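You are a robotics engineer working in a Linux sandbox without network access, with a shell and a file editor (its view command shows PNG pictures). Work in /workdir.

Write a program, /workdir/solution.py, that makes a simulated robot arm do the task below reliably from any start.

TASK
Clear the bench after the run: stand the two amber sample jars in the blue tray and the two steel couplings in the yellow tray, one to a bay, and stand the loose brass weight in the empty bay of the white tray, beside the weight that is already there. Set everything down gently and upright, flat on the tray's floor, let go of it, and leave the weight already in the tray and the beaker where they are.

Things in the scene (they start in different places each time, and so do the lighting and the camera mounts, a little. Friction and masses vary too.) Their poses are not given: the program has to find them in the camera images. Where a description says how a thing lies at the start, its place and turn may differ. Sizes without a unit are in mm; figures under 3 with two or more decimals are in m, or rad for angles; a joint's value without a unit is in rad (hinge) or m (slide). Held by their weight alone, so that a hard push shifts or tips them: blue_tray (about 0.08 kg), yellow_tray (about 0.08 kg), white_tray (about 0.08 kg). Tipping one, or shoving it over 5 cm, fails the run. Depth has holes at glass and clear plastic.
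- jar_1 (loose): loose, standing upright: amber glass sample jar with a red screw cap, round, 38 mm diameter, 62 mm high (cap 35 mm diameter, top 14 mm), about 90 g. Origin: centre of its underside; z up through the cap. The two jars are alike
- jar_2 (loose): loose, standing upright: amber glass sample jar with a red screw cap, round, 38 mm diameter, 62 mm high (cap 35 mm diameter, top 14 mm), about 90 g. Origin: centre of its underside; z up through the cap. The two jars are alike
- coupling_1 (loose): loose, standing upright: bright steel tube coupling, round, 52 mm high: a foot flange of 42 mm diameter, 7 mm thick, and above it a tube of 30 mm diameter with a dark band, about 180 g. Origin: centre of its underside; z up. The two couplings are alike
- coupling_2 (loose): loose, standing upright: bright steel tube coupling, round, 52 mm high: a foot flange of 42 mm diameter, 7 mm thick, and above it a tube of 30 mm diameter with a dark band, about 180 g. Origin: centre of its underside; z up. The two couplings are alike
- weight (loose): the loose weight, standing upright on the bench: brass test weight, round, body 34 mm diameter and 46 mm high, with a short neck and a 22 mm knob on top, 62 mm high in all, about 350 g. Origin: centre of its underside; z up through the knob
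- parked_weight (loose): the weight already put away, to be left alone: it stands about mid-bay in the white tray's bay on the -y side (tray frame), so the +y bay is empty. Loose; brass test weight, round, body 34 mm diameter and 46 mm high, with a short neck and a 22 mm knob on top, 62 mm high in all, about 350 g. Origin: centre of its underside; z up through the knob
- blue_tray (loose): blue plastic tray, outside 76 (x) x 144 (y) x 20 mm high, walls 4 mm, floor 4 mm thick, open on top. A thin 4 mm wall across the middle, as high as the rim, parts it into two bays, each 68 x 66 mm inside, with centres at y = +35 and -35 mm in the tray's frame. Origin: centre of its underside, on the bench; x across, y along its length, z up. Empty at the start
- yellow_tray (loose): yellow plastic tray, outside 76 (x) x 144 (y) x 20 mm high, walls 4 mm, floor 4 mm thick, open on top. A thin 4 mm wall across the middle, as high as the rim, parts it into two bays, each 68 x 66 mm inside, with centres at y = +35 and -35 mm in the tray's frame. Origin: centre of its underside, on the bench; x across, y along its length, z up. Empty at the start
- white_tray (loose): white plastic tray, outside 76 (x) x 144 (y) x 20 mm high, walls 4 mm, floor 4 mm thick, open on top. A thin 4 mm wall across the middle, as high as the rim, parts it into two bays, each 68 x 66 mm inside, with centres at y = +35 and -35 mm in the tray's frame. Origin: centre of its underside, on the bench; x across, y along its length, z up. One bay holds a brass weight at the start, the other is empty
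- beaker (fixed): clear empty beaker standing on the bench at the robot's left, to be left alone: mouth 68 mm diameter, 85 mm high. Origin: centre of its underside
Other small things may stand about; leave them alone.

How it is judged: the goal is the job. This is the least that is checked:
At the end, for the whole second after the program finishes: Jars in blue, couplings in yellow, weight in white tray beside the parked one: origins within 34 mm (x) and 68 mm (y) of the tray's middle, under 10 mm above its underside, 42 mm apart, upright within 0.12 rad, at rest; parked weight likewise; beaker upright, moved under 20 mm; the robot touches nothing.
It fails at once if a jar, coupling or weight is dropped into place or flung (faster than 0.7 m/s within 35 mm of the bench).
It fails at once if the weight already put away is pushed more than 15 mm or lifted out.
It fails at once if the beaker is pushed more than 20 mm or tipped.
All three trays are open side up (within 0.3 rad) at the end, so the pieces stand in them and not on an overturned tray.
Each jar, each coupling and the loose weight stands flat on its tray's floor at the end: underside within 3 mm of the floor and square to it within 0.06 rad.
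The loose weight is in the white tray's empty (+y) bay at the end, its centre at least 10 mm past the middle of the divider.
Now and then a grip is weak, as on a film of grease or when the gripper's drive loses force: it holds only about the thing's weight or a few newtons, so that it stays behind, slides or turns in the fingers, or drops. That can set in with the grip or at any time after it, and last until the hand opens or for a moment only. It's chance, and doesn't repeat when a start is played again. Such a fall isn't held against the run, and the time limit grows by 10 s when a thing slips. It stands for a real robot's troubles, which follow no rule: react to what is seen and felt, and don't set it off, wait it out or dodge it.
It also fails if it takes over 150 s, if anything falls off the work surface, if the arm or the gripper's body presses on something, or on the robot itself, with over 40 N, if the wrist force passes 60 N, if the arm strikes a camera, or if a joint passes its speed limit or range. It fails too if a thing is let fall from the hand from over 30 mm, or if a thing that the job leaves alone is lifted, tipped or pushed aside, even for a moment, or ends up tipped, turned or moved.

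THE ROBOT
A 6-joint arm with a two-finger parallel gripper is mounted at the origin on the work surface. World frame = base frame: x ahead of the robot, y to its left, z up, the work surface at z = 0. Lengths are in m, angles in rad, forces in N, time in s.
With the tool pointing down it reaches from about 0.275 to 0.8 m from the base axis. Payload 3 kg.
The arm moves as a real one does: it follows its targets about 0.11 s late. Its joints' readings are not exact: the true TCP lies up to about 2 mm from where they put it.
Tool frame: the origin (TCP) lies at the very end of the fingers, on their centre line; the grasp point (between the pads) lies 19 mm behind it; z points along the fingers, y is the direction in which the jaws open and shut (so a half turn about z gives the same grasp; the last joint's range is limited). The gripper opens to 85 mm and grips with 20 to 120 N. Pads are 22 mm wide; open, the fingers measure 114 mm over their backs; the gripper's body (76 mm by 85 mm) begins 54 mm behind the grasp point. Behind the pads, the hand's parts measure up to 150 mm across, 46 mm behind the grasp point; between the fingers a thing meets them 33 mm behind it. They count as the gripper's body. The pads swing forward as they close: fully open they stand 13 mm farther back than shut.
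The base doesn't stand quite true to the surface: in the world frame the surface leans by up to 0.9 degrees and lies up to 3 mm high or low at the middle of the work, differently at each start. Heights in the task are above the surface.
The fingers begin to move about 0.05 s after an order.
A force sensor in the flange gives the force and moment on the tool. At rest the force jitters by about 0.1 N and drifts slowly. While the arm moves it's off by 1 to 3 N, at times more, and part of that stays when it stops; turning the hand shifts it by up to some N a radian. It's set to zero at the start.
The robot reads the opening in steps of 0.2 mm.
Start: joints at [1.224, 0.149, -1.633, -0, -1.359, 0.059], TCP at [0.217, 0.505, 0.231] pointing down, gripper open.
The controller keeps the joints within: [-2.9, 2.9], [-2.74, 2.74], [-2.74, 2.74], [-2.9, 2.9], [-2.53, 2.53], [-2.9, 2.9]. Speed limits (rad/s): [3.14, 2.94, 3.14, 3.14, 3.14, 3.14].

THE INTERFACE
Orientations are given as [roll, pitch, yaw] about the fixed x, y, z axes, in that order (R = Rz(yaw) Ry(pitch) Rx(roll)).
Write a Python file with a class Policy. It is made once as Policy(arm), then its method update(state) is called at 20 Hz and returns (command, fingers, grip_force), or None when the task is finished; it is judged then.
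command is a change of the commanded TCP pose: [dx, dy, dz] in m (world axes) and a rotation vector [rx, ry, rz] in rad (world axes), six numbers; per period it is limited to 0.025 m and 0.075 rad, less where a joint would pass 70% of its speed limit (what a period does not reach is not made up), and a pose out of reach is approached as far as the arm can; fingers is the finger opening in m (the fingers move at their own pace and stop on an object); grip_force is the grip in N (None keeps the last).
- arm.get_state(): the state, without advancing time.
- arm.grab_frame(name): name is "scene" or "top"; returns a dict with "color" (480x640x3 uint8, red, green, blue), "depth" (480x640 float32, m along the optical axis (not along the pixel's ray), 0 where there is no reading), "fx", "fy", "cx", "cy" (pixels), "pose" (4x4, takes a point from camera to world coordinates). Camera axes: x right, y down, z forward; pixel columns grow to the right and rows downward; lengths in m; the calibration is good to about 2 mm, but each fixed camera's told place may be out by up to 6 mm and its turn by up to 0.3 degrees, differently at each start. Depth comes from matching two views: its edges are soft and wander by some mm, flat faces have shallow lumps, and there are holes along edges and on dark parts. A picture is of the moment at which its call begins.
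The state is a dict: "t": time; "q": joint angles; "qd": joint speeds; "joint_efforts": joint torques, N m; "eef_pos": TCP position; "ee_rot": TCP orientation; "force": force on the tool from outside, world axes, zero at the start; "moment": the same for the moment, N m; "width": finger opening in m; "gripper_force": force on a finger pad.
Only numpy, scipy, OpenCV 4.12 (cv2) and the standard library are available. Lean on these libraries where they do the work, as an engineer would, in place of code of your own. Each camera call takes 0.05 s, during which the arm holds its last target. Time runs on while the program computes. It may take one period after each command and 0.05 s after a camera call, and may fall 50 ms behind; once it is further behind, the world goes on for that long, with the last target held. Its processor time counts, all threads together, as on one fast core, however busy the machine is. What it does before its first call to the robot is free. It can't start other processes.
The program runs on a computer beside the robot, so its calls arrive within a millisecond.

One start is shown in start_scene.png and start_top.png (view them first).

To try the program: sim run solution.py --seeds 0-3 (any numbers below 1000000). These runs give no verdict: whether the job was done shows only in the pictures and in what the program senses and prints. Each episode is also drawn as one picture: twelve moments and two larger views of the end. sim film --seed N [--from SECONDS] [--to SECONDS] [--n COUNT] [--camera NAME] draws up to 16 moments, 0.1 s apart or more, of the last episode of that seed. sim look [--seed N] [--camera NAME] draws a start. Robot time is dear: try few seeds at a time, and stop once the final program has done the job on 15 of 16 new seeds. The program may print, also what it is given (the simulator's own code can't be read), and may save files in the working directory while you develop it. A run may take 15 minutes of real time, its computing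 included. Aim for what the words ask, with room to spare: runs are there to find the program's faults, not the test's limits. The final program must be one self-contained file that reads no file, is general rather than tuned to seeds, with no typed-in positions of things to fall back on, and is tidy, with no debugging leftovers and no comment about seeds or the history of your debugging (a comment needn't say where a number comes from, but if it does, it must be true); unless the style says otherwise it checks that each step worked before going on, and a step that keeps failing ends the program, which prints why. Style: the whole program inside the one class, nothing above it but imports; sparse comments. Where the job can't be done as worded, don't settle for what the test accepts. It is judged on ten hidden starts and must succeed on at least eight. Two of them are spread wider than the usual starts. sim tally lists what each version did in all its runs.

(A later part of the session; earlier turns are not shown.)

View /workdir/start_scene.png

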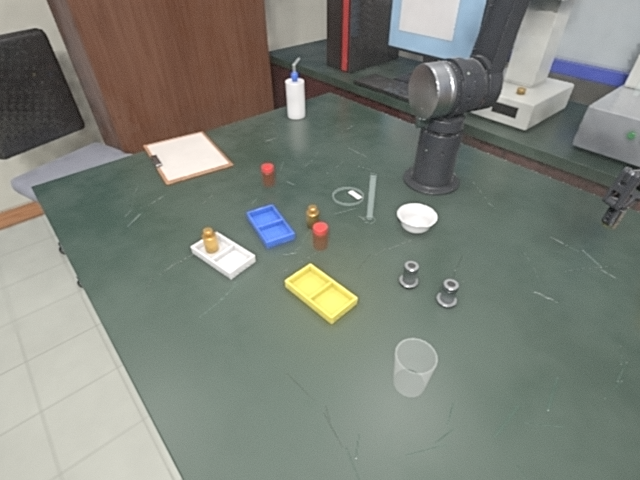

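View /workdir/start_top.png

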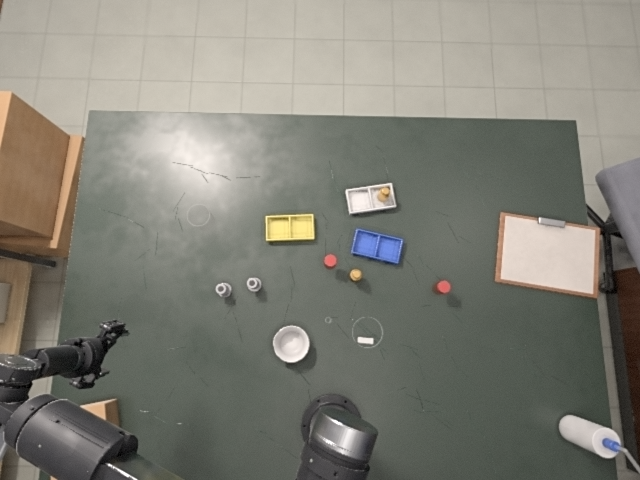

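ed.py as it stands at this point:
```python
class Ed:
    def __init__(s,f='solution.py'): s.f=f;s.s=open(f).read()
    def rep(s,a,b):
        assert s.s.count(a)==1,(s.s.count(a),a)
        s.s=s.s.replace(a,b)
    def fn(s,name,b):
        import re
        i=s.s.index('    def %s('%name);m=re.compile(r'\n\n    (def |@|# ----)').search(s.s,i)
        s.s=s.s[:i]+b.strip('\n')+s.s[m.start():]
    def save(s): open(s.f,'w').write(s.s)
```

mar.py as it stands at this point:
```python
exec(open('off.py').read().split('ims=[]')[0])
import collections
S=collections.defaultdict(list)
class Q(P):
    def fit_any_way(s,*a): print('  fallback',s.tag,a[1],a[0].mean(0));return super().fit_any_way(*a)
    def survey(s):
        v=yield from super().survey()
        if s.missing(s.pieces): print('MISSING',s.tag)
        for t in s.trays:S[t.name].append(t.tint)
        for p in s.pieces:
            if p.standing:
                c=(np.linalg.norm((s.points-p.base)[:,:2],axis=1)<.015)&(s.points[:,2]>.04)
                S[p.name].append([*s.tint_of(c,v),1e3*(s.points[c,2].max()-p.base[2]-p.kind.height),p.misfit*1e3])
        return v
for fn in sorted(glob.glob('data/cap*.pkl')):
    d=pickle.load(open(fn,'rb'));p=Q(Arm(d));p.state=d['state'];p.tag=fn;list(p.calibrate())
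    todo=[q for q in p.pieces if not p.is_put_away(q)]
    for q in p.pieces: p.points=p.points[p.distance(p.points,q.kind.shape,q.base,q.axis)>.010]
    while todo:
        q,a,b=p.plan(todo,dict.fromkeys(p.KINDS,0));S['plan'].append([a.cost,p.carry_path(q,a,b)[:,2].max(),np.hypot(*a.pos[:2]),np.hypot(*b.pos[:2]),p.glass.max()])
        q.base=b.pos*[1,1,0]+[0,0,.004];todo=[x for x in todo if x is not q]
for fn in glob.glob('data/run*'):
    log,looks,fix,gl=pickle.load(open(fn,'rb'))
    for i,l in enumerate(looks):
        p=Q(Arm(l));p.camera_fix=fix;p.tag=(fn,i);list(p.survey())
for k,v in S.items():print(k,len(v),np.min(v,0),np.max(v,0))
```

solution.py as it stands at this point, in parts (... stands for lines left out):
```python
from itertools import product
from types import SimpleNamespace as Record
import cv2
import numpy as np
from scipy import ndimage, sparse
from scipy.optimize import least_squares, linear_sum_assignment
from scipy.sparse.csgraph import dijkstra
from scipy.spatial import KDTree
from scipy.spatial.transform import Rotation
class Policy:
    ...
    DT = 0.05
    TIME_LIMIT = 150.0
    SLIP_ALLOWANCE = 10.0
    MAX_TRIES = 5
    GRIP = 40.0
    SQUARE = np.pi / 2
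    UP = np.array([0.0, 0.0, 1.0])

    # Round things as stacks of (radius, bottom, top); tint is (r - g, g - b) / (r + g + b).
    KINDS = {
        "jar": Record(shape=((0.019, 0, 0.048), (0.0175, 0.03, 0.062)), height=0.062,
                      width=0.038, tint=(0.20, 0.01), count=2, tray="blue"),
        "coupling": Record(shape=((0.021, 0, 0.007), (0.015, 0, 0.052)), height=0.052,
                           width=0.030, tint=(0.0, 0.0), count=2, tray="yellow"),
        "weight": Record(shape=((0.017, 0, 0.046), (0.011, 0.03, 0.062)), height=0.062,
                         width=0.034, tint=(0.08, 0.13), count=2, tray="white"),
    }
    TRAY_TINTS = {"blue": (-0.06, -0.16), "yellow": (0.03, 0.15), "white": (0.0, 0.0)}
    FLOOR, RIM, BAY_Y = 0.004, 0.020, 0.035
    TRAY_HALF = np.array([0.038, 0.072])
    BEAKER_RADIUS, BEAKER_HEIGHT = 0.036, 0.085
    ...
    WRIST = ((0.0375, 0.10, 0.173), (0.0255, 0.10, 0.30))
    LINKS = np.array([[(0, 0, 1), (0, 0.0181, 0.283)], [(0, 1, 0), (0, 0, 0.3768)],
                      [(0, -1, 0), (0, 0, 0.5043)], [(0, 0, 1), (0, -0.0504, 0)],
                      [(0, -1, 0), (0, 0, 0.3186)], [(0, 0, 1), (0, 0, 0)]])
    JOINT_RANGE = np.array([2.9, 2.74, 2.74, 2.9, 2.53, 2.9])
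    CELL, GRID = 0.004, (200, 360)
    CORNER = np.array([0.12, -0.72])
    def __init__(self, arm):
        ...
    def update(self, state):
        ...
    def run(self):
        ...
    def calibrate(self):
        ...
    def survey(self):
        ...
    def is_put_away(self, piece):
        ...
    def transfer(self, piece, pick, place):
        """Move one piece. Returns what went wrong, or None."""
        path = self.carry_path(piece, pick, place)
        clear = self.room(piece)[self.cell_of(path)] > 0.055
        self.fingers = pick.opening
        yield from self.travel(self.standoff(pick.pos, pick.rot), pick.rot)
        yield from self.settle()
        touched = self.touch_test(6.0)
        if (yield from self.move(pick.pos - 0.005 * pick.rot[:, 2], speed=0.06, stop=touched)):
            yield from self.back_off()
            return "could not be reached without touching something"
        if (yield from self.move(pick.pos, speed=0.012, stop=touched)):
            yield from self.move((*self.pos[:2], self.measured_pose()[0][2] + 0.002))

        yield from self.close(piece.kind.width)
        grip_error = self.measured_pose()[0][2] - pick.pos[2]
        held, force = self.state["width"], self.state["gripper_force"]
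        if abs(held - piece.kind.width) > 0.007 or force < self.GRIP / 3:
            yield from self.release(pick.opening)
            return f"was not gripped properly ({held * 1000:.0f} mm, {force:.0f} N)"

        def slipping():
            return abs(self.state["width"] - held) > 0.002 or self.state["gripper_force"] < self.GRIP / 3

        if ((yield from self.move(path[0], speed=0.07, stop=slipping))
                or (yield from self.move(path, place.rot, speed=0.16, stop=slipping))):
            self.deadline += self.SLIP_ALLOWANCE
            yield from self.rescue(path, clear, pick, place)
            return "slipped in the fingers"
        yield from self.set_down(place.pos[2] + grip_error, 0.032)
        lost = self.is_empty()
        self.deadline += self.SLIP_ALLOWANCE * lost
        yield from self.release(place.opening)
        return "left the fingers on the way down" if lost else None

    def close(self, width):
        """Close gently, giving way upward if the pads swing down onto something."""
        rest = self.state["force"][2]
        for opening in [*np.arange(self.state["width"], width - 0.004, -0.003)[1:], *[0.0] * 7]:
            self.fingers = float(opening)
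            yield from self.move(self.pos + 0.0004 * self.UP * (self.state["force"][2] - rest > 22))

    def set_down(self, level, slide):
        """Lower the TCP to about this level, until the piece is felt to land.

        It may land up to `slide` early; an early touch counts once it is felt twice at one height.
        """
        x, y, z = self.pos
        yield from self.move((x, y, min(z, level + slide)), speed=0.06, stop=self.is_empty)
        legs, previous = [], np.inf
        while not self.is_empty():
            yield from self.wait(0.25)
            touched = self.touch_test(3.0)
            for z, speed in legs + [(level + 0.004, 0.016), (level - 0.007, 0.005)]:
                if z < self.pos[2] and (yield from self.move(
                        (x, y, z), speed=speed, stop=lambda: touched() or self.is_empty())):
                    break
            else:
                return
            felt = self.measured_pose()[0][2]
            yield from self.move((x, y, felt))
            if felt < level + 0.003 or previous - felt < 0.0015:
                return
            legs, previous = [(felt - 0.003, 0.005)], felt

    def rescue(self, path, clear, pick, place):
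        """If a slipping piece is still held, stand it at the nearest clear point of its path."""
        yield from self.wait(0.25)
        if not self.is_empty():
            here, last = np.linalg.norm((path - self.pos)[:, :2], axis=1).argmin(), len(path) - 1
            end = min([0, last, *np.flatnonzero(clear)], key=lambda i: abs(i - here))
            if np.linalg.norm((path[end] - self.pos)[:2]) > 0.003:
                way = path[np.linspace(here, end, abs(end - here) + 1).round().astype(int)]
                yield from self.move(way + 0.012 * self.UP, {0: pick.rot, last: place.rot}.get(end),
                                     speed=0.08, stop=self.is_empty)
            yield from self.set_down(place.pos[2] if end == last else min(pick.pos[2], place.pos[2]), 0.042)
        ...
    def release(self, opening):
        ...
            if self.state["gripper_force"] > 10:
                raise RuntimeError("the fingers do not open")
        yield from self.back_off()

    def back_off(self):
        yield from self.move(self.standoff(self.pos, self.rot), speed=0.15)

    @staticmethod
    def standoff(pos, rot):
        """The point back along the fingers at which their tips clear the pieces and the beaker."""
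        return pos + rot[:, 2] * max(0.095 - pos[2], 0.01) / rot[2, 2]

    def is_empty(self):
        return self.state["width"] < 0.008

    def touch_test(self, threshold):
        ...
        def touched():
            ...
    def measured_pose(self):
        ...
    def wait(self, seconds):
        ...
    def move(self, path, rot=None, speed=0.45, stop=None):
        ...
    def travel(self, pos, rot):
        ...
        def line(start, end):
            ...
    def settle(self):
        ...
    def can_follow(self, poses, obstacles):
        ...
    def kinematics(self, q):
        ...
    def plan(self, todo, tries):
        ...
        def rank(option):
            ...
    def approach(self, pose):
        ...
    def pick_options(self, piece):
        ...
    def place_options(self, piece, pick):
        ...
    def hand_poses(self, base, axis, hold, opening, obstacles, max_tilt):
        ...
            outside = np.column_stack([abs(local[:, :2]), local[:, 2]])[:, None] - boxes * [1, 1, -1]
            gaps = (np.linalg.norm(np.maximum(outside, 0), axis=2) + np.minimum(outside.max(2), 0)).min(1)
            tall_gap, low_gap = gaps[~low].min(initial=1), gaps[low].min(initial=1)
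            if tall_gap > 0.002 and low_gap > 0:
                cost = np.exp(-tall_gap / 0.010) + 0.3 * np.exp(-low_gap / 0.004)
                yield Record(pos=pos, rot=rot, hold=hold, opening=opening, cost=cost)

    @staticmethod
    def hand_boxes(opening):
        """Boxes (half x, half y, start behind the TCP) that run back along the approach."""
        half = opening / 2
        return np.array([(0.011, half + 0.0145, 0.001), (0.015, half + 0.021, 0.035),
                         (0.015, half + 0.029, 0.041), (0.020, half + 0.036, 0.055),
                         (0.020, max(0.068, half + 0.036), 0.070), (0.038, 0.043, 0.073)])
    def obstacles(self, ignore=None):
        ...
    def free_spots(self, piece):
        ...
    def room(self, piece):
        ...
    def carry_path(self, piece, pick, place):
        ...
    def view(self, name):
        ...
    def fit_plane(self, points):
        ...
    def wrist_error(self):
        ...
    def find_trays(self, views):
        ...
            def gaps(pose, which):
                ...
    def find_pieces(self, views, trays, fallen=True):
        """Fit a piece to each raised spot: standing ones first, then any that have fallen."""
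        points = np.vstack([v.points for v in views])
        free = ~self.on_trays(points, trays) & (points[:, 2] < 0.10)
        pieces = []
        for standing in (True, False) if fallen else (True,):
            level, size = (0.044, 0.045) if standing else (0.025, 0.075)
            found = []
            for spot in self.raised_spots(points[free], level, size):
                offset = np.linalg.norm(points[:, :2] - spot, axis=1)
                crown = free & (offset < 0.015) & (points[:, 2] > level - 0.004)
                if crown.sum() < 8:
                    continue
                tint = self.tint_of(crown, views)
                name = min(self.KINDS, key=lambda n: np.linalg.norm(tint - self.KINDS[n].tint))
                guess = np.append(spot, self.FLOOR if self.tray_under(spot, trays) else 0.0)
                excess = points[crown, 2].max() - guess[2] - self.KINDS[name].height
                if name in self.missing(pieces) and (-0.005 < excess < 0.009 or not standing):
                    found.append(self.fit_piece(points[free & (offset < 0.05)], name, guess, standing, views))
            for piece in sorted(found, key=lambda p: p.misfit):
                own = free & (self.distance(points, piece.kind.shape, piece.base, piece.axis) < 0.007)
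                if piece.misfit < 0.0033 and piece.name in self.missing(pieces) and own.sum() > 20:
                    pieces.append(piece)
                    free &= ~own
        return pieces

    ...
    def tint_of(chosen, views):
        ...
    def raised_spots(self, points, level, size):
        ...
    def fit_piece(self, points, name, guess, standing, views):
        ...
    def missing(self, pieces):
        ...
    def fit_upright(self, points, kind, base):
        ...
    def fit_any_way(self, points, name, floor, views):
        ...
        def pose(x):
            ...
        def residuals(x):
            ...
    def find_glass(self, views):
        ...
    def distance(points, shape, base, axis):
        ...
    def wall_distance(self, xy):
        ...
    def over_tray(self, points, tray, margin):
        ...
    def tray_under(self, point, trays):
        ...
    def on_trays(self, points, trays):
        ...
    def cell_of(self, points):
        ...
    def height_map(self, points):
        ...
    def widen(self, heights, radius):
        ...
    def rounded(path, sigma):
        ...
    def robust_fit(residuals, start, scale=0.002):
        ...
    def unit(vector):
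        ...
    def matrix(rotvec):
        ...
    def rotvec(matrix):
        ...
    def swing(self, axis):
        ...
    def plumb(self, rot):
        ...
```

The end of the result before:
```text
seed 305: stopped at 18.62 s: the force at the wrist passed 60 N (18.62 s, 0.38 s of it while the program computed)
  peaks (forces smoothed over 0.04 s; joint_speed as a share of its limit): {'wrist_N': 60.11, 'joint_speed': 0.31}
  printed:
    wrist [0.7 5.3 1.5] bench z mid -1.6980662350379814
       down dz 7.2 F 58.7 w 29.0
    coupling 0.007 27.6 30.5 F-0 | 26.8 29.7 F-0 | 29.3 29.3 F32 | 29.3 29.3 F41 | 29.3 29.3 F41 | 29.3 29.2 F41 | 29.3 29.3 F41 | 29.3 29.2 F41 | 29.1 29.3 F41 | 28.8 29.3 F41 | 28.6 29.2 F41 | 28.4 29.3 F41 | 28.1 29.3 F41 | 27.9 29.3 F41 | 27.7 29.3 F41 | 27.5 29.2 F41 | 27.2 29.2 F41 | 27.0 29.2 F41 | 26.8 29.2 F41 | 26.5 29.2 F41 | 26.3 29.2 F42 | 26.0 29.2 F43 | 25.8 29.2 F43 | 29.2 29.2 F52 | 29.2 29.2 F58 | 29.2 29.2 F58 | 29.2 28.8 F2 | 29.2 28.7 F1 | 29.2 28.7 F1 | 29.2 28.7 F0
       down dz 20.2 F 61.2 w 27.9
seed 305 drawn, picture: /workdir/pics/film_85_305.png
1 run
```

```bash
cd /workdir; python3 - <<'E'
from ed import Ed
e=Ed()
e.fn('set_down','''
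    def set_down(self, level, slide):
        """Lower the TCP to about this level, until the piece is felt to land.

        It may land up to `slide` early; a faint early touch counts once it is felt twice.
        """
        def over():
            return self.is_empty() or self.state["force"][2] - self.empty_force > 12

        x, y, z = self.pos
        yield from self.move((x, y, min(z, level + slide)), speed=0.06, stop=over)
        legs, previous = [], np.inf
        yield from self.wait(0.25)
        rest = self.state["force"][2]
        while not over() and self.state["force"][2] - rest < 5:
            touched = self.touch_test(3.0)
            for z, speed in legs + [(level + 0.003, 0.010), (level - 0.007, 0.005)]:
                if z < self.pos[2] and (yield from self.move(
                        (x, y, z), speed=speed, stop=lambda: touched() or over())):
                    break
            else:
                return
            felt = self.measured_pose()[0][2]
            yield from self.move((x, y, felt))
            if felt < level + 0.003 or previous - felt < 0.0015:
                return
            legs, previous = [(felt - 0.003, 0.005)], felt
            yield from self.wait(0.2)
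''')
e.rep("""        rest = self.state["force"][2]
        for opening""","""        self.empty_force = self.state["force"][2]
        for opening""")
e.rep("""            yield from self.move(self.pos + 0.0004 * self.UP * (self.state["force"][2] - rest > 22))
""","""            pressing = self.state["force"][2] - self.empty_force > 22
            yield from self.move(self.pos + 0.0004 * pressing * self.UP)
""")
e.rep("grip_error, 0.032)","grip_error, 0.030)")
e.save()
E
cat solution.py wrap.py early.py > dev_e.py; sim run dev_e.py --seeds 305;  cat solution.py wrap.py > dev.py; sim run dev.py --seeds 303; OMP_NUM_THREADS=1 python3 mar.py | grep -v 108141
```

```text
seed 305: ran (37.41 s, 0.36 s of it while the program computed)
  peaks (forces smoothed over 0.04 s; joint_speed as a share of its limit): {'wrist_N': 25.12, 'joint_speed': 0.35}
  printed:
    wrist [0.7 5.  1.6] bench z mid -1.6972114977450476
       down dz 7.3 F 26.4 w 29.0
    coupling 0.007 28.0 30.0 F-1 | 27.5 29.5 F-1 | 29.3 29.3 F22 | 29.3 29.3 F25 | 29.3 29.3 F25 | 29.3 29.3 F25 | 29.3 29.3 F25 | 29.3 29.3 F25 | 29.3 29.3 F25 | 29.3 29.2 F1 | 29.3 29.2 F1 | 29.3 29.1 F1 | 29.3 29.1 F1
       down dz 20.5 F 22.6 w 27.9
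    coupling 0.02 41.2 43.3 F-0 | 40.8 42.8 F-1 | 42.6 42.6 F16 | 42.6 42.5 F21 | 42.6 42.5 F22 | 42.6 42.5 F21 | 42.6 42.5 F21 | 42.6 42.5 F21 | 42.6 42.5 F21 | 42.6 42.4 F1 | 42.6 42.4 F1 | 42.6 42.4 F1
       down dz 12.5 F 15.2 w 31.8
    weight 0.012 37.4 39.4 F-2 | 36.9 38.9 F-2 | 38.6 38.6 F8 | 38.6 38.5 F12 | 38.6 38.5 F12 | 38.6 38.5 F12 | 38.6 38.5 F12 | 38.6 38.5 F12 | 38.6 38.5 F12 | 38.6 38.5 F1 | 38.6 38.4 F1 | 38.6 38.4 F1 | 38.6 38.4 F1
       down dz 15.5 F 18.8 w 35.2
    jar 0.015 36.3 38.4 F-1 | 35.8 37.9 F-0 | 37.5 37.5 F13 | 37.5 37.5 F19 | 37.5 37.5 F19 | 37.5 37.5 F19 | 37.5 37.5 F19 | 37.5 37.5 F19 | 37.5 37.5 F19 | 37.5 37.4 F2 | 37.5 37.3 F1 | 37.5 37.3 F1 | 37.5 37.3 F1
    data/run_004780.pkl
seed 305 drawn, picture: /workdir/pics/film_86_305.png
1 run
seed 303: ran (91.57 s, 3.77 s of it while the program computed)
  peaks (forces smoothed over 0.04 s; joint_speed as a share of its limit): {'wrist_N': 18.68, 'joint_speed': 0.5}
  printed:
    wrist [-2.  -2.6 -0.2] bench z mid -1.421788808106435
    3.5 jar [430.6 136.6   0. ] -> [647.1  49.1  26. ] (0.0, 0.036, 0.014) cost 0.00
       down dz -0.4 F 6.7 w 36.5
       look 1 seen-target [-1.3  0.5] misfit [1.5 1.5 1.5 1.7 1.9 2.1] trayshift [0.2 0.3 0.3] []
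    19.2 weight [529.2 243.5   0. ] -> [ 553.1 -270.5   26. ] (0.0, 0.036, 0.014) cost 0.00
       down dz -1.6 F 7.4 w 32.5
       look 2 seen-target [ 0.9 -0.4] misfit [1.6 1.7 1.7 1.8 1.8 2.2] trayshift [0.5 0.3 0.5] []
    38.7 coupling [ 542.1 -103.7    0. ] -> [ 657.6 -153.3   26. ] (0.0, 0.036, 0.014) cost 0.01
       down dz -0.2 F 6.1 w 29.2
       look 3 seen-target [ 0.3 -1. ] misfit [1.2 1.4 1.7 2.  2.  2.1] trayshift [0.4 0.4 0.4] []
    55.5 jar [ 469.1 -178.8    0. ] -> [655.1 118.3  26. ] (0.0, 0.036, 0.014) cost 0.02
       down dz 0.9 F 6.0 w 36.5
       look 4 seen-target [0.9 0.9] misfit [1.  1.3 1.5 1.8 2.  2.1] trayshift [0.3 0.2 0.7] []
    73.4 coupling [ 441.8 -254.7    0. ] -> [645.8 -84.3  26. ] (0.0, 0.036, 0.014) cost 0.00
       down dz 0.5 F 4.5 w 29.2
       look 5 seen-target [ 2.3 -1.2] misfit [1.1 1.3 1.5 1.6 1.8 2.1] trayshift [0.4 0.8 0.1] []
    Done at 90.3 s: every piece stands in its bay.
    data/run_980592.pkl
seed 303 drawn, picture: /workdir/pics/film_87_303.png
1 run
blue 57 [-0.101 -0.238] [-0.036 -0.136]
yellow 57 [0.009 0.119] [0.066 0.207]
white 57 [-0.003  0.008] [0.018 0.027]
coupling 114 [-0.02  -0.002  0.256  0.957] [0.021 0.048 6.22  2.32 ]
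weight 114 [ 0.052  0.102 -0.789  1.15 ] [0.116 0.173 6.74  3.019]
jar 107 [ 0.222 -0.01   0.594  1.004] [0.347 0.012 4.738 2.593]
plan 160 [0.    0.074 0.416 0.516 0.14 ] [0.222 0.074 0.671 0.729 0.15 ]
```

```bash
cd /workdir; cat > pl.py <<'E'
exec(open('off.py').read().split('ims=[]')[0])
class Q(P):
    def can_follow(s,poses,o):
        r=super().can_follow(poses,o);s.calls.append((len(poses),r,s.lq.copy()));return r
    def kinematics(s,q): s.lq=q;return super().kinematics(q)
    def fit_any_way(s,*a): print('  fallback');return super().fit_any_way(*a)
log,looks,fix,gl=pickle.load(open('data/run_980592.pkl','rb'))
print([(round(b['t'],1),round(b['t']-a['t'],2)) for a,b in zip(log,log[1:]) if b['t']-a['t']>.1])
for l in looks[:5]:
    p=Q(Arm(l));p.camera_fix=fix;p.glass=gl;p.state=log[0];p.pos,p.rot=p.home=p.measured_pose();p.parked=np.zeros(3);list(p.survey());p.calls=[]
    t=time.time();p.plan([q for q in p.pieces if not p.is_put_away(q)],dict.fromkeys(p.KINDS,0));print(time.time()-t,len(p.calls),p.calls[:3])
E
python3 pl.py
```

```text
[(1.2, 1.22), (4.1, 0.55), (19.2, 0.47), (19.4, 0.25), (38.7, 0.45), (39.0, 0.24), (55.0, 1.27), (55.5, 0.46), (55.6, 0.2), (72.9, 1.42), (73.4, 0.45), (73.5, 0.15), (90.3, 0.46)]
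0.17376232147216797 2 [(3, True, array([ 0.379,  0.151, -2.094,  0.   , -0.896,  0.379])), (9, True, array([ 1.224,  0.15 , -1.634,  0.   , -1.36 ,  0.059]))]
0.15564751625061035 2 [(3, True, array([ 0.487,  0.449, -1.715, -0.   , -0.978,  0.487])), (9, True, array([ 1.224,  0.149, -1.634,  0.   , -1.36 ,  0.059]))]
0.15440583229064941 2 [(3, True, array([-0.13 ,  0.381, -1.808,  0.   , -0.953, -0.654])), (9, True, array([ 1.224,  0.149, -1.634,  0.   , -1.359,  0.059]))]
0.10588574409484863 2 [(3, True, array([-0.3  ,  0.268, -1.954,  0.   , -0.92 , -1.172])), (9, True, array([ 1.224,  0.15 , -1.634,  0.   , -1.36 ,  0.059]))]
0.06371140480041504 2 [(3, True, array([-0.46 ,  0.286, -1.931, -0.   , -0.924, -0.46 ])), (9, True, array([ 1.224,  0.149, -1.634,  0.   , -1.36 ,  0.059]))]
```

```bash
cd /workdir; python3 - <<'E'
from ed import Ed
e=Ed()
i=e.s.index("                tint = self.tint_of(crown, views)");j=e.s.index("                    found.append(self.fit_piece")
e.s=e.s[:i]+'''                guess = np.append(spot, self.FLOOR if self.tray_under(spot, trays) else 0.0)
                height = np.percentile(points[crown, 2], 85) - guess[2] if standing else None
                name = self.identify(self.missing(pieces), self.tint_of(crown, views), height)
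                if name:
'''+e.s[j:]
e.rep("""    @staticmethod
    def tint_of(""","""    def identify(self, names, tint, height):
        \"\"\"The kind that best matches a tint and, if given, a height; steel mirrors nearby colours.\"\"\"
        costs = {}
        for name in names:
            tint_error = np.linalg.norm(tint - self.KINDS[name].tint)
            height_error = 0 if height is None else abs(height - self.KINDS[name].height)
            if tint_error < 0.14 and height_error < 0.007:
                costs[name] = tint_error + 15 * height_error
        return min(costs, key=costs.get, default=None)

    @staticmethod
    def tint_of(""")
e.rep("tint=(0.20, 0.01)","tint=(0.27, 0.0)");e.rep("tint=(0.0, 0.0), count","tint=(0.0, 0.02), count")
e.save()
E
sed -i 's/s.points\[c,2\].max()/np.percentile(s.points[c,2],85)/' mar.py; OMP_NUM_THREADS=1 python3 mar.py
```

```text
  fallback ('data/run_108141.pkl', 1) jar [0.652 0.173 0.034]
  fallback ('data/run_108141.pkl', 2) jar [0.655 0.174 0.035]
  fallback ('data/run_108141.pkl', 3) jar [0.537 0.24  0.027]
  fallback ('data/run_108141.pkl', 4) jar [0.537 0.24  0.026]
  fallback ('data/run_108141.pkl', 5) jar [0.536 0.24  0.026]
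  fallback ('data/run_108141.pkl', 6) jar [0.537 0.24  0.026]
  fallback ('data/run_108141.pkl', 7) jar [0.537 0.24  0.026]
blue 57 [-0.101 -0.238] [-0.036 -0.136]
yellow 57 [0.009 0.119] [0.066 0.207]
white 57 [-0.003  0.008] [0.018 0.027]
coupling 114 [-0.02  -0.002 -1.198  0.957] [0.021 0.048 2.032 2.32 ]
weight 114 [ 0.052  0.102 -3.563  1.15 ] [ 0.116  0.173 -0.013  3.019]
jar 107 [ 0.222 -0.01  -0.981  1.004] [0.347 0.012 1.861 2.593]
plan 160 [0.    0.074 0.416 0.516 0.14 ] [0.222 0.074 0.671 0.729 0.15 ]
```

```bash
cd /workdir; python3 - <<'E'
from ed import Ed
e=Ed()
e.rep("""        costs = {}
""","""        tint_errors = {name: np.linalg.norm(tint - kind.tint) for name, kind in self.KINDS.items()}
        costs = {}
""")
e.rep("""            tint_error = np.linalg.norm(tint - self.KINDS[name].tint)
""","")
e.rep("tint_error < 0.14 and","tint_errors[name] < min(tint_errors.values()) + 0.07 and")
e.rep("= tint_error + 15","= tint_errors[name] + 15")
e.save()
E
OMP_NUM_THREADS=1 python3 mar.py | grep -v 108141;  cat solution.py wrap.py slip.py > dev_slip.py; sim run dev_slip.py --seeds 12 | grep -v '  look'
```

```text
blue 57 [-0.101 -0.238] [-0.036 -0.136]
yellow 57 [0.009 0.119] [0.066 0.207]
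white 57 [-0.003  0.008] [0.018 0.027]
coupling 114 [-0.02  -0.002 -1.198  0.957] [0.021 0.048 2.032 2.32 ]
weight 114 [ 0.052  0.102 -3.563  1.15 ] [ 0.116  0.173 -0.013  3.019]
jar 107 [ 0.222 -0.01  -0.981  1.004] [0.347 0.012 1.861 2.593]
plan 160 [0.    0.074 0.416 0.516 0.14 ] [0.222 0.074 0.671 0.729 0.15 ]
seed 12: ran (134.42 s, 3.67 s of it while the program computed)
  peaks (forces smoothed over 0.04 s; joint_speed as a share of its limit): {'wrist_N': 19.2, 'joint_speed': 0.42}
  printed:
    wrist [0.4 3.9 3.9] bench z mid 2.9581132420303393
    3.4 jar [533.9 159.5   0. ] -> [650.6 258.4  26. ] (0.0, 0.036, 0.014) cost 0.00
       down dz -0.5 F 6.1 w 36.5
    18.3 weight [569.   -2.1   0. ] -> [ 649.3 -125.6   26. ] (0.0, 0.036, 0.014) cost 0.00
       inject 25.1333
       down dz 53.5 F 0.7 w 0.0
    27.0 s: the weight slipped in the fingers; looking again.
    29.8 jar [ 535.2 -183.1    0. ] -> [639.1 189.1  26. ] (0.0, 0.036, 0.014) cost 0.01
       down dz -0.5 F 4.8 w 36.3
    48.2 coupling [483.5 -78.4   0. ] -> [713.6  75.1  26. ] (0.0, 0.036, 0.014) cost 0.01
       down dz -1.0 F 4.8 w 29.0
    64.7 coupling [386.8 361.    0. ] -> [702.2   6.4  26. ] (0.0, 0.036, 0.014) cost 0.03
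       down dz -1.2 F 5.6 w 29.0
    82.0 weight [525.2 -17.3  16.3] -> [526.4  -9.3  28.4] (1.1, 0.032, 0.008) cost 0.30
       down dz -2.3 F 6.7 w 32.4
    103.6 weight [524.4 -14.8   0. ] -> [ 649.1 -125.8   26. ] (0.0, 0.036, 0.014) cost 0.00
       down dz -6.0 F 1.3 w 33.3
    115.2 s: the weight slipped in the fingers; looking again.
    117.5 weight [525.3 -15.2   0. ] -> [ 649.8 -125.7   26. ] (0.0, 0.036, 0.014) cost 0.00
       down dz -0.4 F 5.9 w 32.4
    Done at 133.1 s: every piece stands in its bay.
    data/run_741939.pkl
seed 12 drawn, picture: /workdir/pics/film_88_12.png
1 run
```

```bash
cd /workdir; sim run solution.py --seeds 400-415 | grep -v 'drawn\|printed'; sim tally | tail -8; python3 - <<'E'
import cv2,glob,numpy as np
ims=[]
for s in range(400,416):
    im=cv2.resize(cv2.imread(glob.glob('pics/film_*_%d.png'%s)[0])[800:1090,720:1080],None,fx=1.35,fy=1.35,interpolation=cv2.INTER_CUBIC);cv2.putText(im,str(s),(5,20),0,.7,(0,255,255),2);ims.append(im)
cv2.imwrite('pics/cur2.png',np.vstack([np.hstack(ims[i:i+4]) for i in range(0,16,4)]))
E
```

View /workdir/pics/cur2.png

```text
seed 400: ran (90.64 s, 1.49 s of it while the program computed)
  peaks (forces smoothed over 0.04 s; joint_speed as a share of its limit): {'wrist_N': 19.66, 'joint_speed': 0.59}
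    Done at 89.3 s: every piece stands in its bay.
seed 401: ran (97.06 s, 1.96 s of it while the program computed)
  peaks (forces smoothed over 0.04 s; joint_speed as a share of its limit): {'wrist_N': 25.64, 'joint_speed': 0.52}
    59.0 s: the jar was not gripped properly (37 mm, 5 N); looking again.
    Done at 95.8 s: every piece stands in its bay.
seed 402: ran (90.52 s, 1.68 s of it while the program computed)
  peaks (forces smoothed over 0.04 s; joint_speed as a share of its limit): {'wrist_N': 17.63, 'joint_speed': 0.39}
    Done at 89.2 s: every piece stands in its bay.
seed 403: ran (87.92 s, 1.72 s of it while the program computed)
  peaks (forces smoothed over 0.04 s; joint_speed as a share of its limit): {'wrist_N': 21.24, 'joint_speed': 0.4}
    Done at 86.6 s: every piece stands in its bay.
seed 404: ran (125.1 s, 2.4 s of it while the program computed)
  peaks (forces smoothed over 0.04 s; joint_speed as a share of its limit): {'wrist_N': 18.58, 'joint_speed': 0.4}
    11.9 s: the jar slipped in the fingers; looking again.
    71.0 s: the jar was not gripped properly (37 mm, 13 N); looking again.
    83.0 s: the jar slipped in the fingers; looking again.
    Done at 123.8 s: every piece stands in its bay.
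seed 405: ran (87.76 s, 1.71 s of it while the program computed)
  peaks (forces smoothed over 0.04 s; joint_speed as a share of its limit): {'wrist_N': 21.51, 'joint_speed': 0.53}
    Done at 86.5 s: every piece stands in its bay.
seed 406: ran (86.55 s, 1.65 s of it while the program computed)
  peaks (forces smoothed over 0.04 s; joint_speed as a share of its limit): {'wrist_N': 18.83, 'joint_speed': 0.58}
    Done at 85.2 s: every piece stands in its bay.
seed 407: ran (87.36 s, 1.86 s of it while the program computed)
  peaks (forces smoothed over 0.04 s; joint_speed as a share of its limit): {'wrist_N': 18.81, 'joint_speed': 0.47}
    Done at 86.1 s: every piece stands in its bay.
seed 408: ran (124.64 s, 2.34 s of it while the program computed)
  peaks (forces smoothed over 0.04 s; joint_speed as a share of its limit): {'wrist_N': 19.96, 'joint_speed': 0.4}
    44.0 s: the jar was not gripped properly (37 mm, 6 N); looking again.
    70.4 s: the jar slipped in the fingers; looking again.
    85.2 s: the jar slipped in the fingers; looking again.
    Done at 123.3 s: every piece stands in its bay.
seed 409: ran (89.18 s, 1.57 s of it while the program computed)
  peaks (forces smoothed over 0.04 s; joint_speed as a share of its limit): {'wrist_N': 21.78, 'joint_speed': 0.43}
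    Done at 87.9 s: every piece stands in its bay.
seed 410: ran (89.85 s, 1.5 s of it while the program computed)
  peaks (forces smoothed over 0.04 s; joint_speed as a share of its limit): {'wrist_N': 20.89, 'joint_speed': 0.39}
    Done at 88.5 s: every piece stands in its bay.
seed 411: ran (97.77 s, 1.87 s of it while the program computed)
  peaks (forces smoothed over 0.04 s; joint_speed as a share of its limit): {'wrist_N': 18.85, 'joint_speed': 0.39}
    61.5 s: the coupling was not gripped properly (31 mm, 6 N); looking again.
    Done at 96.5 s: every piece stands in its bay.
seed 412: ran (95.49 s, 1.89 s of it while the program computed)
  peaks (forces smoothed over 0.04 s; joint_speed as a share of its limit): {'wrist_N': 20.59, 'joint_speed': 0.35}
    29.4 s: the weight slipped in the fingers; looking again.
    Done at 94.2 s: every piece stands in its bay.
seed 413: ran (88.48 s, 1.68 s of it while the program computed)
  peaks (forces smoothed over 0.04 s; joint_speed as a share of its limit): {'wrist_N': 20.05, 'joint_speed': 0.37}
    Done at 87.2 s: every piece stands in its bay.
seed 414: ran (98.27 s, 1.97 s of it while the program computed)
  peaks (forces smoothed over 0.04 s; joint_speed as a share of its limit): {'wrist_N': 18.33, 'joint_speed': 0.52}
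    32.0 s: the coupling slipped in the fingers; looking again.
    Done at 97.0 s: every piece stands in its bay.
seed 415: ran (98.34 s, 1.89 s of it while the program computed)
  peaks (forces smoothed over 0.04 s; joint_speed as a share of its limit): {'wrist_N': 20.26, 'joint_speed': 0.48}
    61.1 s: the jar was not gripped properly (37 mm, 5 N); looking again.
    Done at 97.0 s: every piece stands in its bay.
16 run
version 14, solution.py: 8 runs, on seeds 100-107; peak wrist force 22 N, highest fall 0 mm, largest shift of a thing to be left alone 0 mm
version 15, dev.py: 1 runs, on seeds 101; peak wrist force 16 N, highest fall 0 mm, largest shift of a thing to be left alone 0 mm
version 16, solution.py: 16 runs, on seeds 300-315; peak wrist force 60 N, highest fall 0 mm, largest shift of a thing to be left alone 0 mm
version 17, dev_e.py: 1 runs, on seeds 305; peak wrist force 60 N, highest fall 0 mm, largest shift of a thing to be left alone 0 mm
version 18, dev_e.py: 1 runs, on seeds 305; peak wrist force 25 N, highest fall 0 mm, largest shift of a thing to be left alone 0 mm
version 19, dev.py: 1 runs, on seeds 303; peak wrist force 19 N, highest fall 0 mm, largest shift of a thing to be left alone 0 mm
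version 20, dev_slip.py: 1 runs, on seeds 12; peak wrist force 19 N, highest fall 18 mm, largest shift of a thing to be left alone 0 mm
version 21, solution.py as it stands: 16 runs, on seeds 400-415; peak wrist force 26 N, highest fall 0 mm, largest shift of a thing to be left alone 0 mm
```

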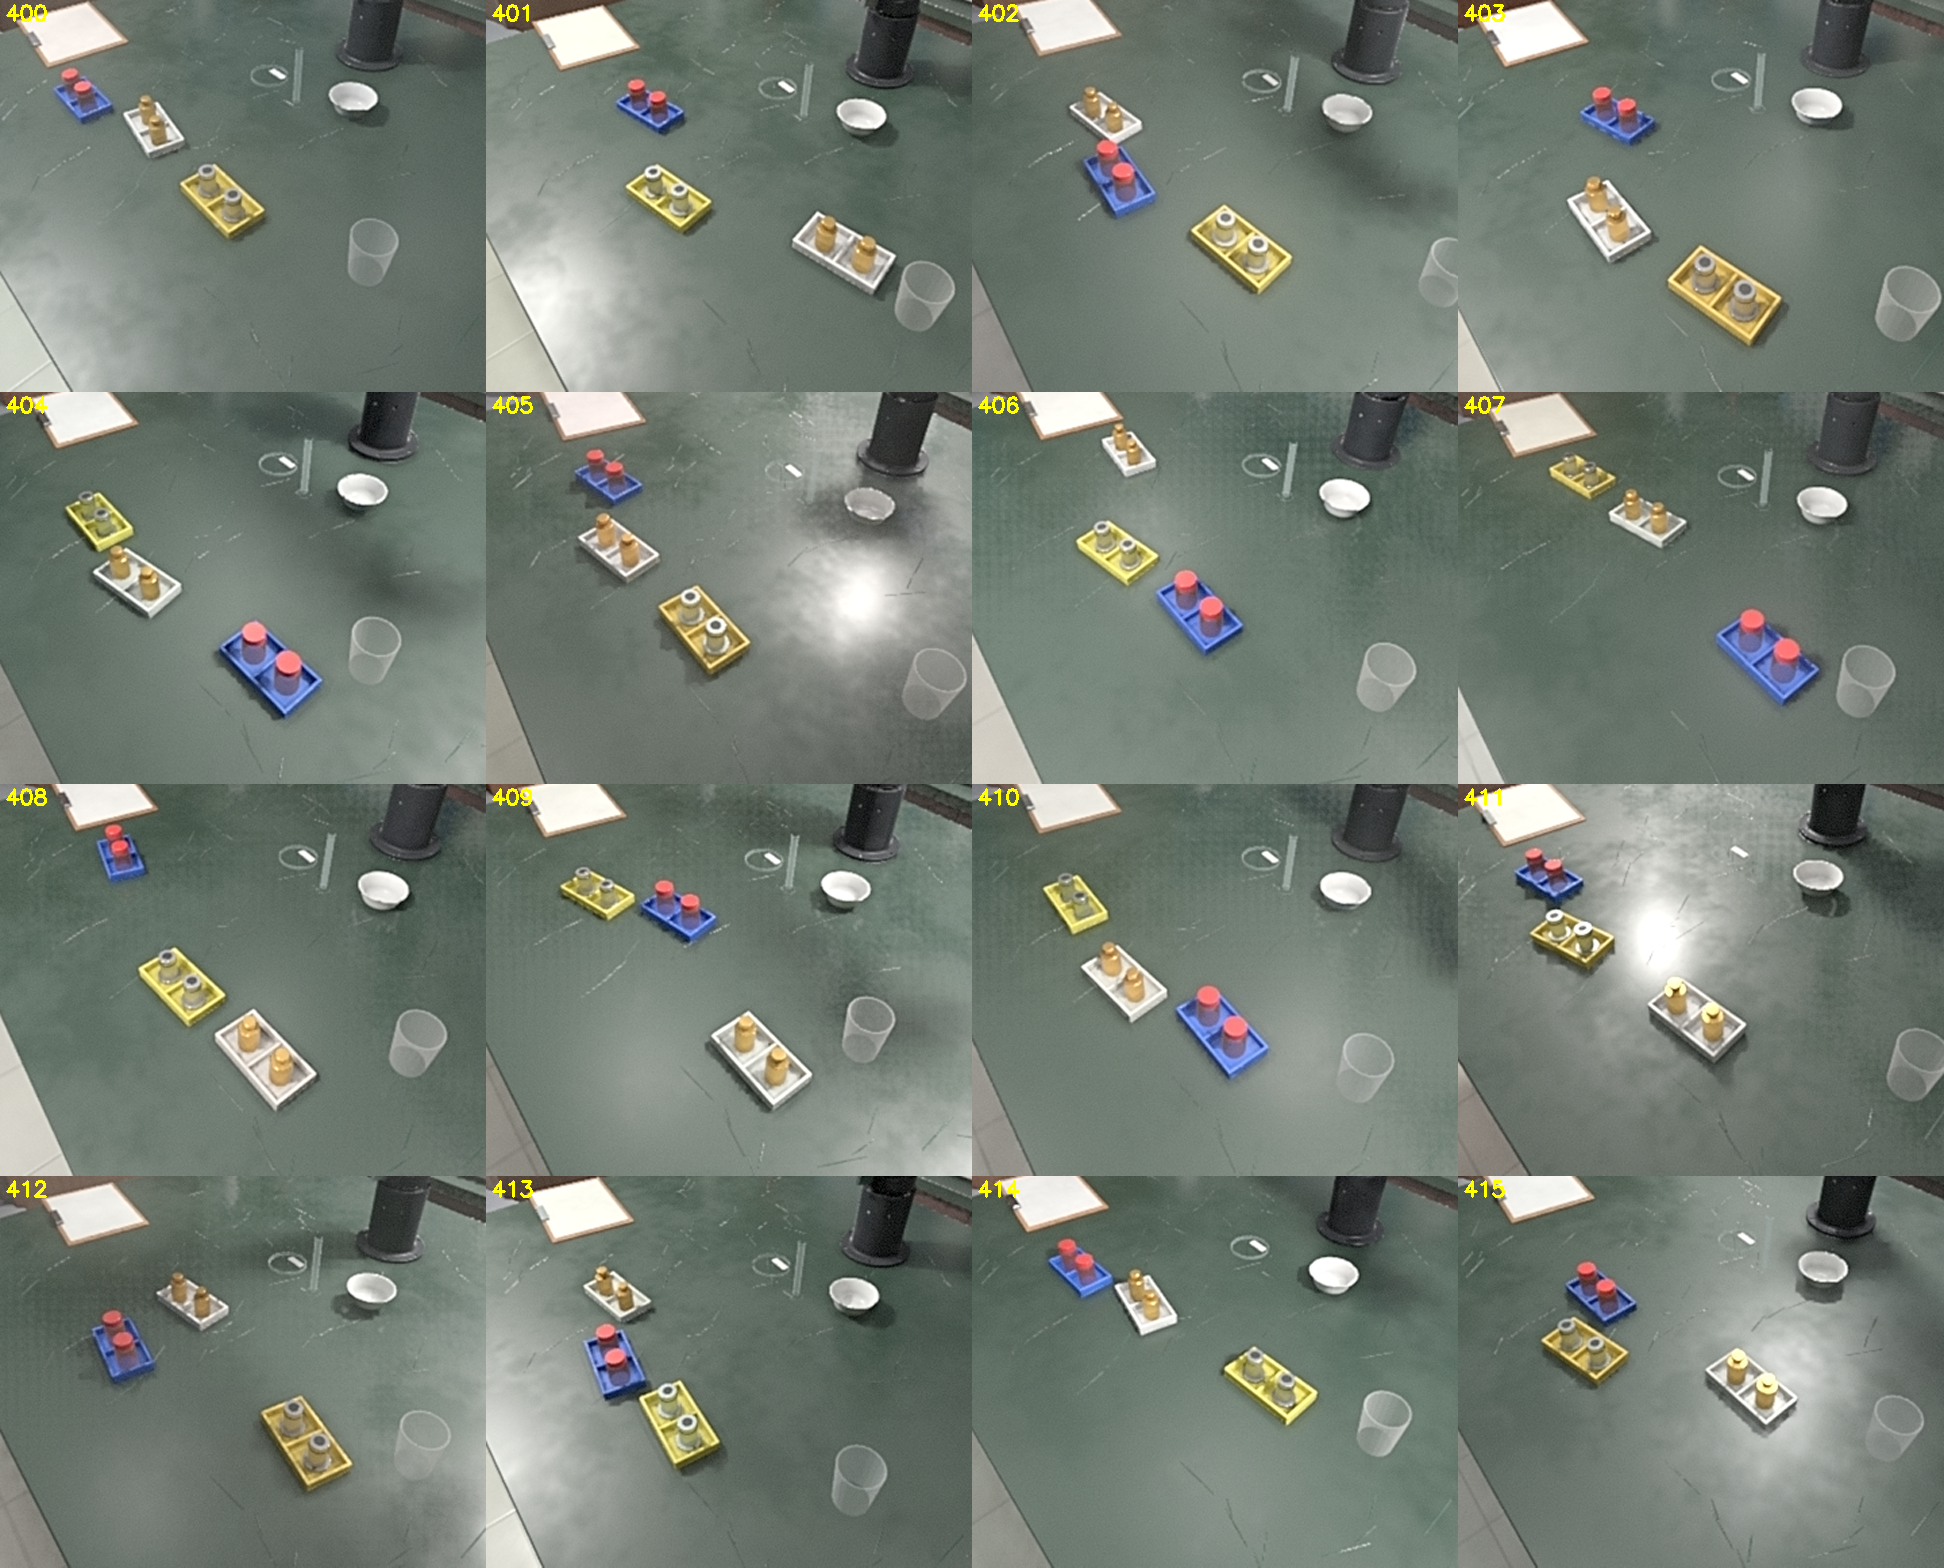

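```bash
cd /workdir; mkdir -p dev; for f in *.py; do [ $f = solution.py ] || mv $f dev/; done; rm -rf data __pycache__; grep -nE 'seed|open\(|pickle|print|#' solution.py; python3 -c "
import ast;print([type(n).__name__ for n in ast.parse(open('solution.py').read()).body])"; sim tally
```

```text
27:    # Round things as stacks of (radius, bottom, top); tint is (r - g, g - b) / (r + g + b).
41:    # The wrist's outline back from the TCP; each joint's axis and the link that follows it.
67:            print(f"Stopped at {state['t']:.1f} s: {reason}")
71:    # ---- The job ----
82:                print(f"Done at {self.state['t']:.1f} s: every piece stands in its bay.")
94:                print(f"{self.state['t']:.1f} s: the {piece.name} {trouble}; looking again.")
265:    # ---- Motion ----
305:        # Beside anything tall, the hand goes straight up or down without turning.
337:                    # A tilted hand brings the wrist and its motor down among the things.
359:    # ---- Planning ----
389:        # A hold is (slant of the fingers to the piece's axis, height on that axis, finger depth).
390:        # Slanted holds stand a fallen piece up; square ones only lift it out of a tight place.
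416:            # Laid with its top away from the robot, it can be stood up next.
426:                # The far bay is filled first, so that nothing is carried past a full one.
510:    # ---- Vision ----
523:        # Readings on steep depth edges hang in mid-air, so they are left out.
677:            # Rays onto bare bench must miss the piece; rays through a jar's glass must hit it.
739:    # ---- Geometry ----
['ImportFrom', 'ImportFrom', 'Import', 'Import', 'ImportFrom', 'ImportFrom', 'ImportFrom', 'ImportFrom', 'ImportFrom', 'ClassDef']
versions 1-9: 52 runs
version 10, dev_slip.py: 1 runs, on seeds 11; peak wrist force 22 N, highest fall 41 mm, largest shift of a thing to be left alone 0 mm
version 11, dev_slip.py: 3 runs, on seeds 12-14; peak wrist force 24 N, highest fall 29 mm, largest shift of a thing to be left alone 0 mm
version 12, dev_slip.py: 2 runs, on seeds 12-13; peak wrist force 22 N, highest fall 23 mm, largest shift of a thing to be left alone 1 mm
version 13, dev_slip.py: 1 runs, on seeds 13; peak wrist force 26 N, highest fall 23 mm, largest shift of a thing to be left alone 0 mm
version 14, solution.py: 8 runs, on seeds 100-107; peak wrist force 22 N, highest fall 0 mm, largest shift of a thing to be left alone 0 mm
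version 15, dev.py: 1 runs, on seeds 101; peak wrist force 16 N, highest fall 0 mm, largest shift of a thing to be left alone 0 mm
version 16, solution.py: 16 runs, on seeds 300-315; peak wrist force 60 N, highest fall 0 mm, largest shift of a thing to be left alone 0 mm
version 17, dev_e.py: 1 runs, on seeds 305; peak wrist force 60 N, highest fall 0 mm, largest shift of a thing to be left alone 0 mm
version 18, dev_e.py: 1 runs, on seeds 305; peak wrist force 25 N, highest fall 0 mm, largest shift of a thing to be left alone 0 mm
version 19, dev.py: 1 runs, on seeds 303; peak wrist force 19 N, highest fall 0 mm, largest shift of a thing to be left alone 0 mm
version 20, dev_slip.py: 1 runs, on seeds 12; peak wrist force 19 N, highest fall 18 mm, largest shift of a thing to be left alone 0 mm
version 21, solution.py as it stands: 16 runs, on seeds 400-415; peak wrist force 26 N, highest fall 0 mm, largest shift of a thing to be left alone 0 mm
```

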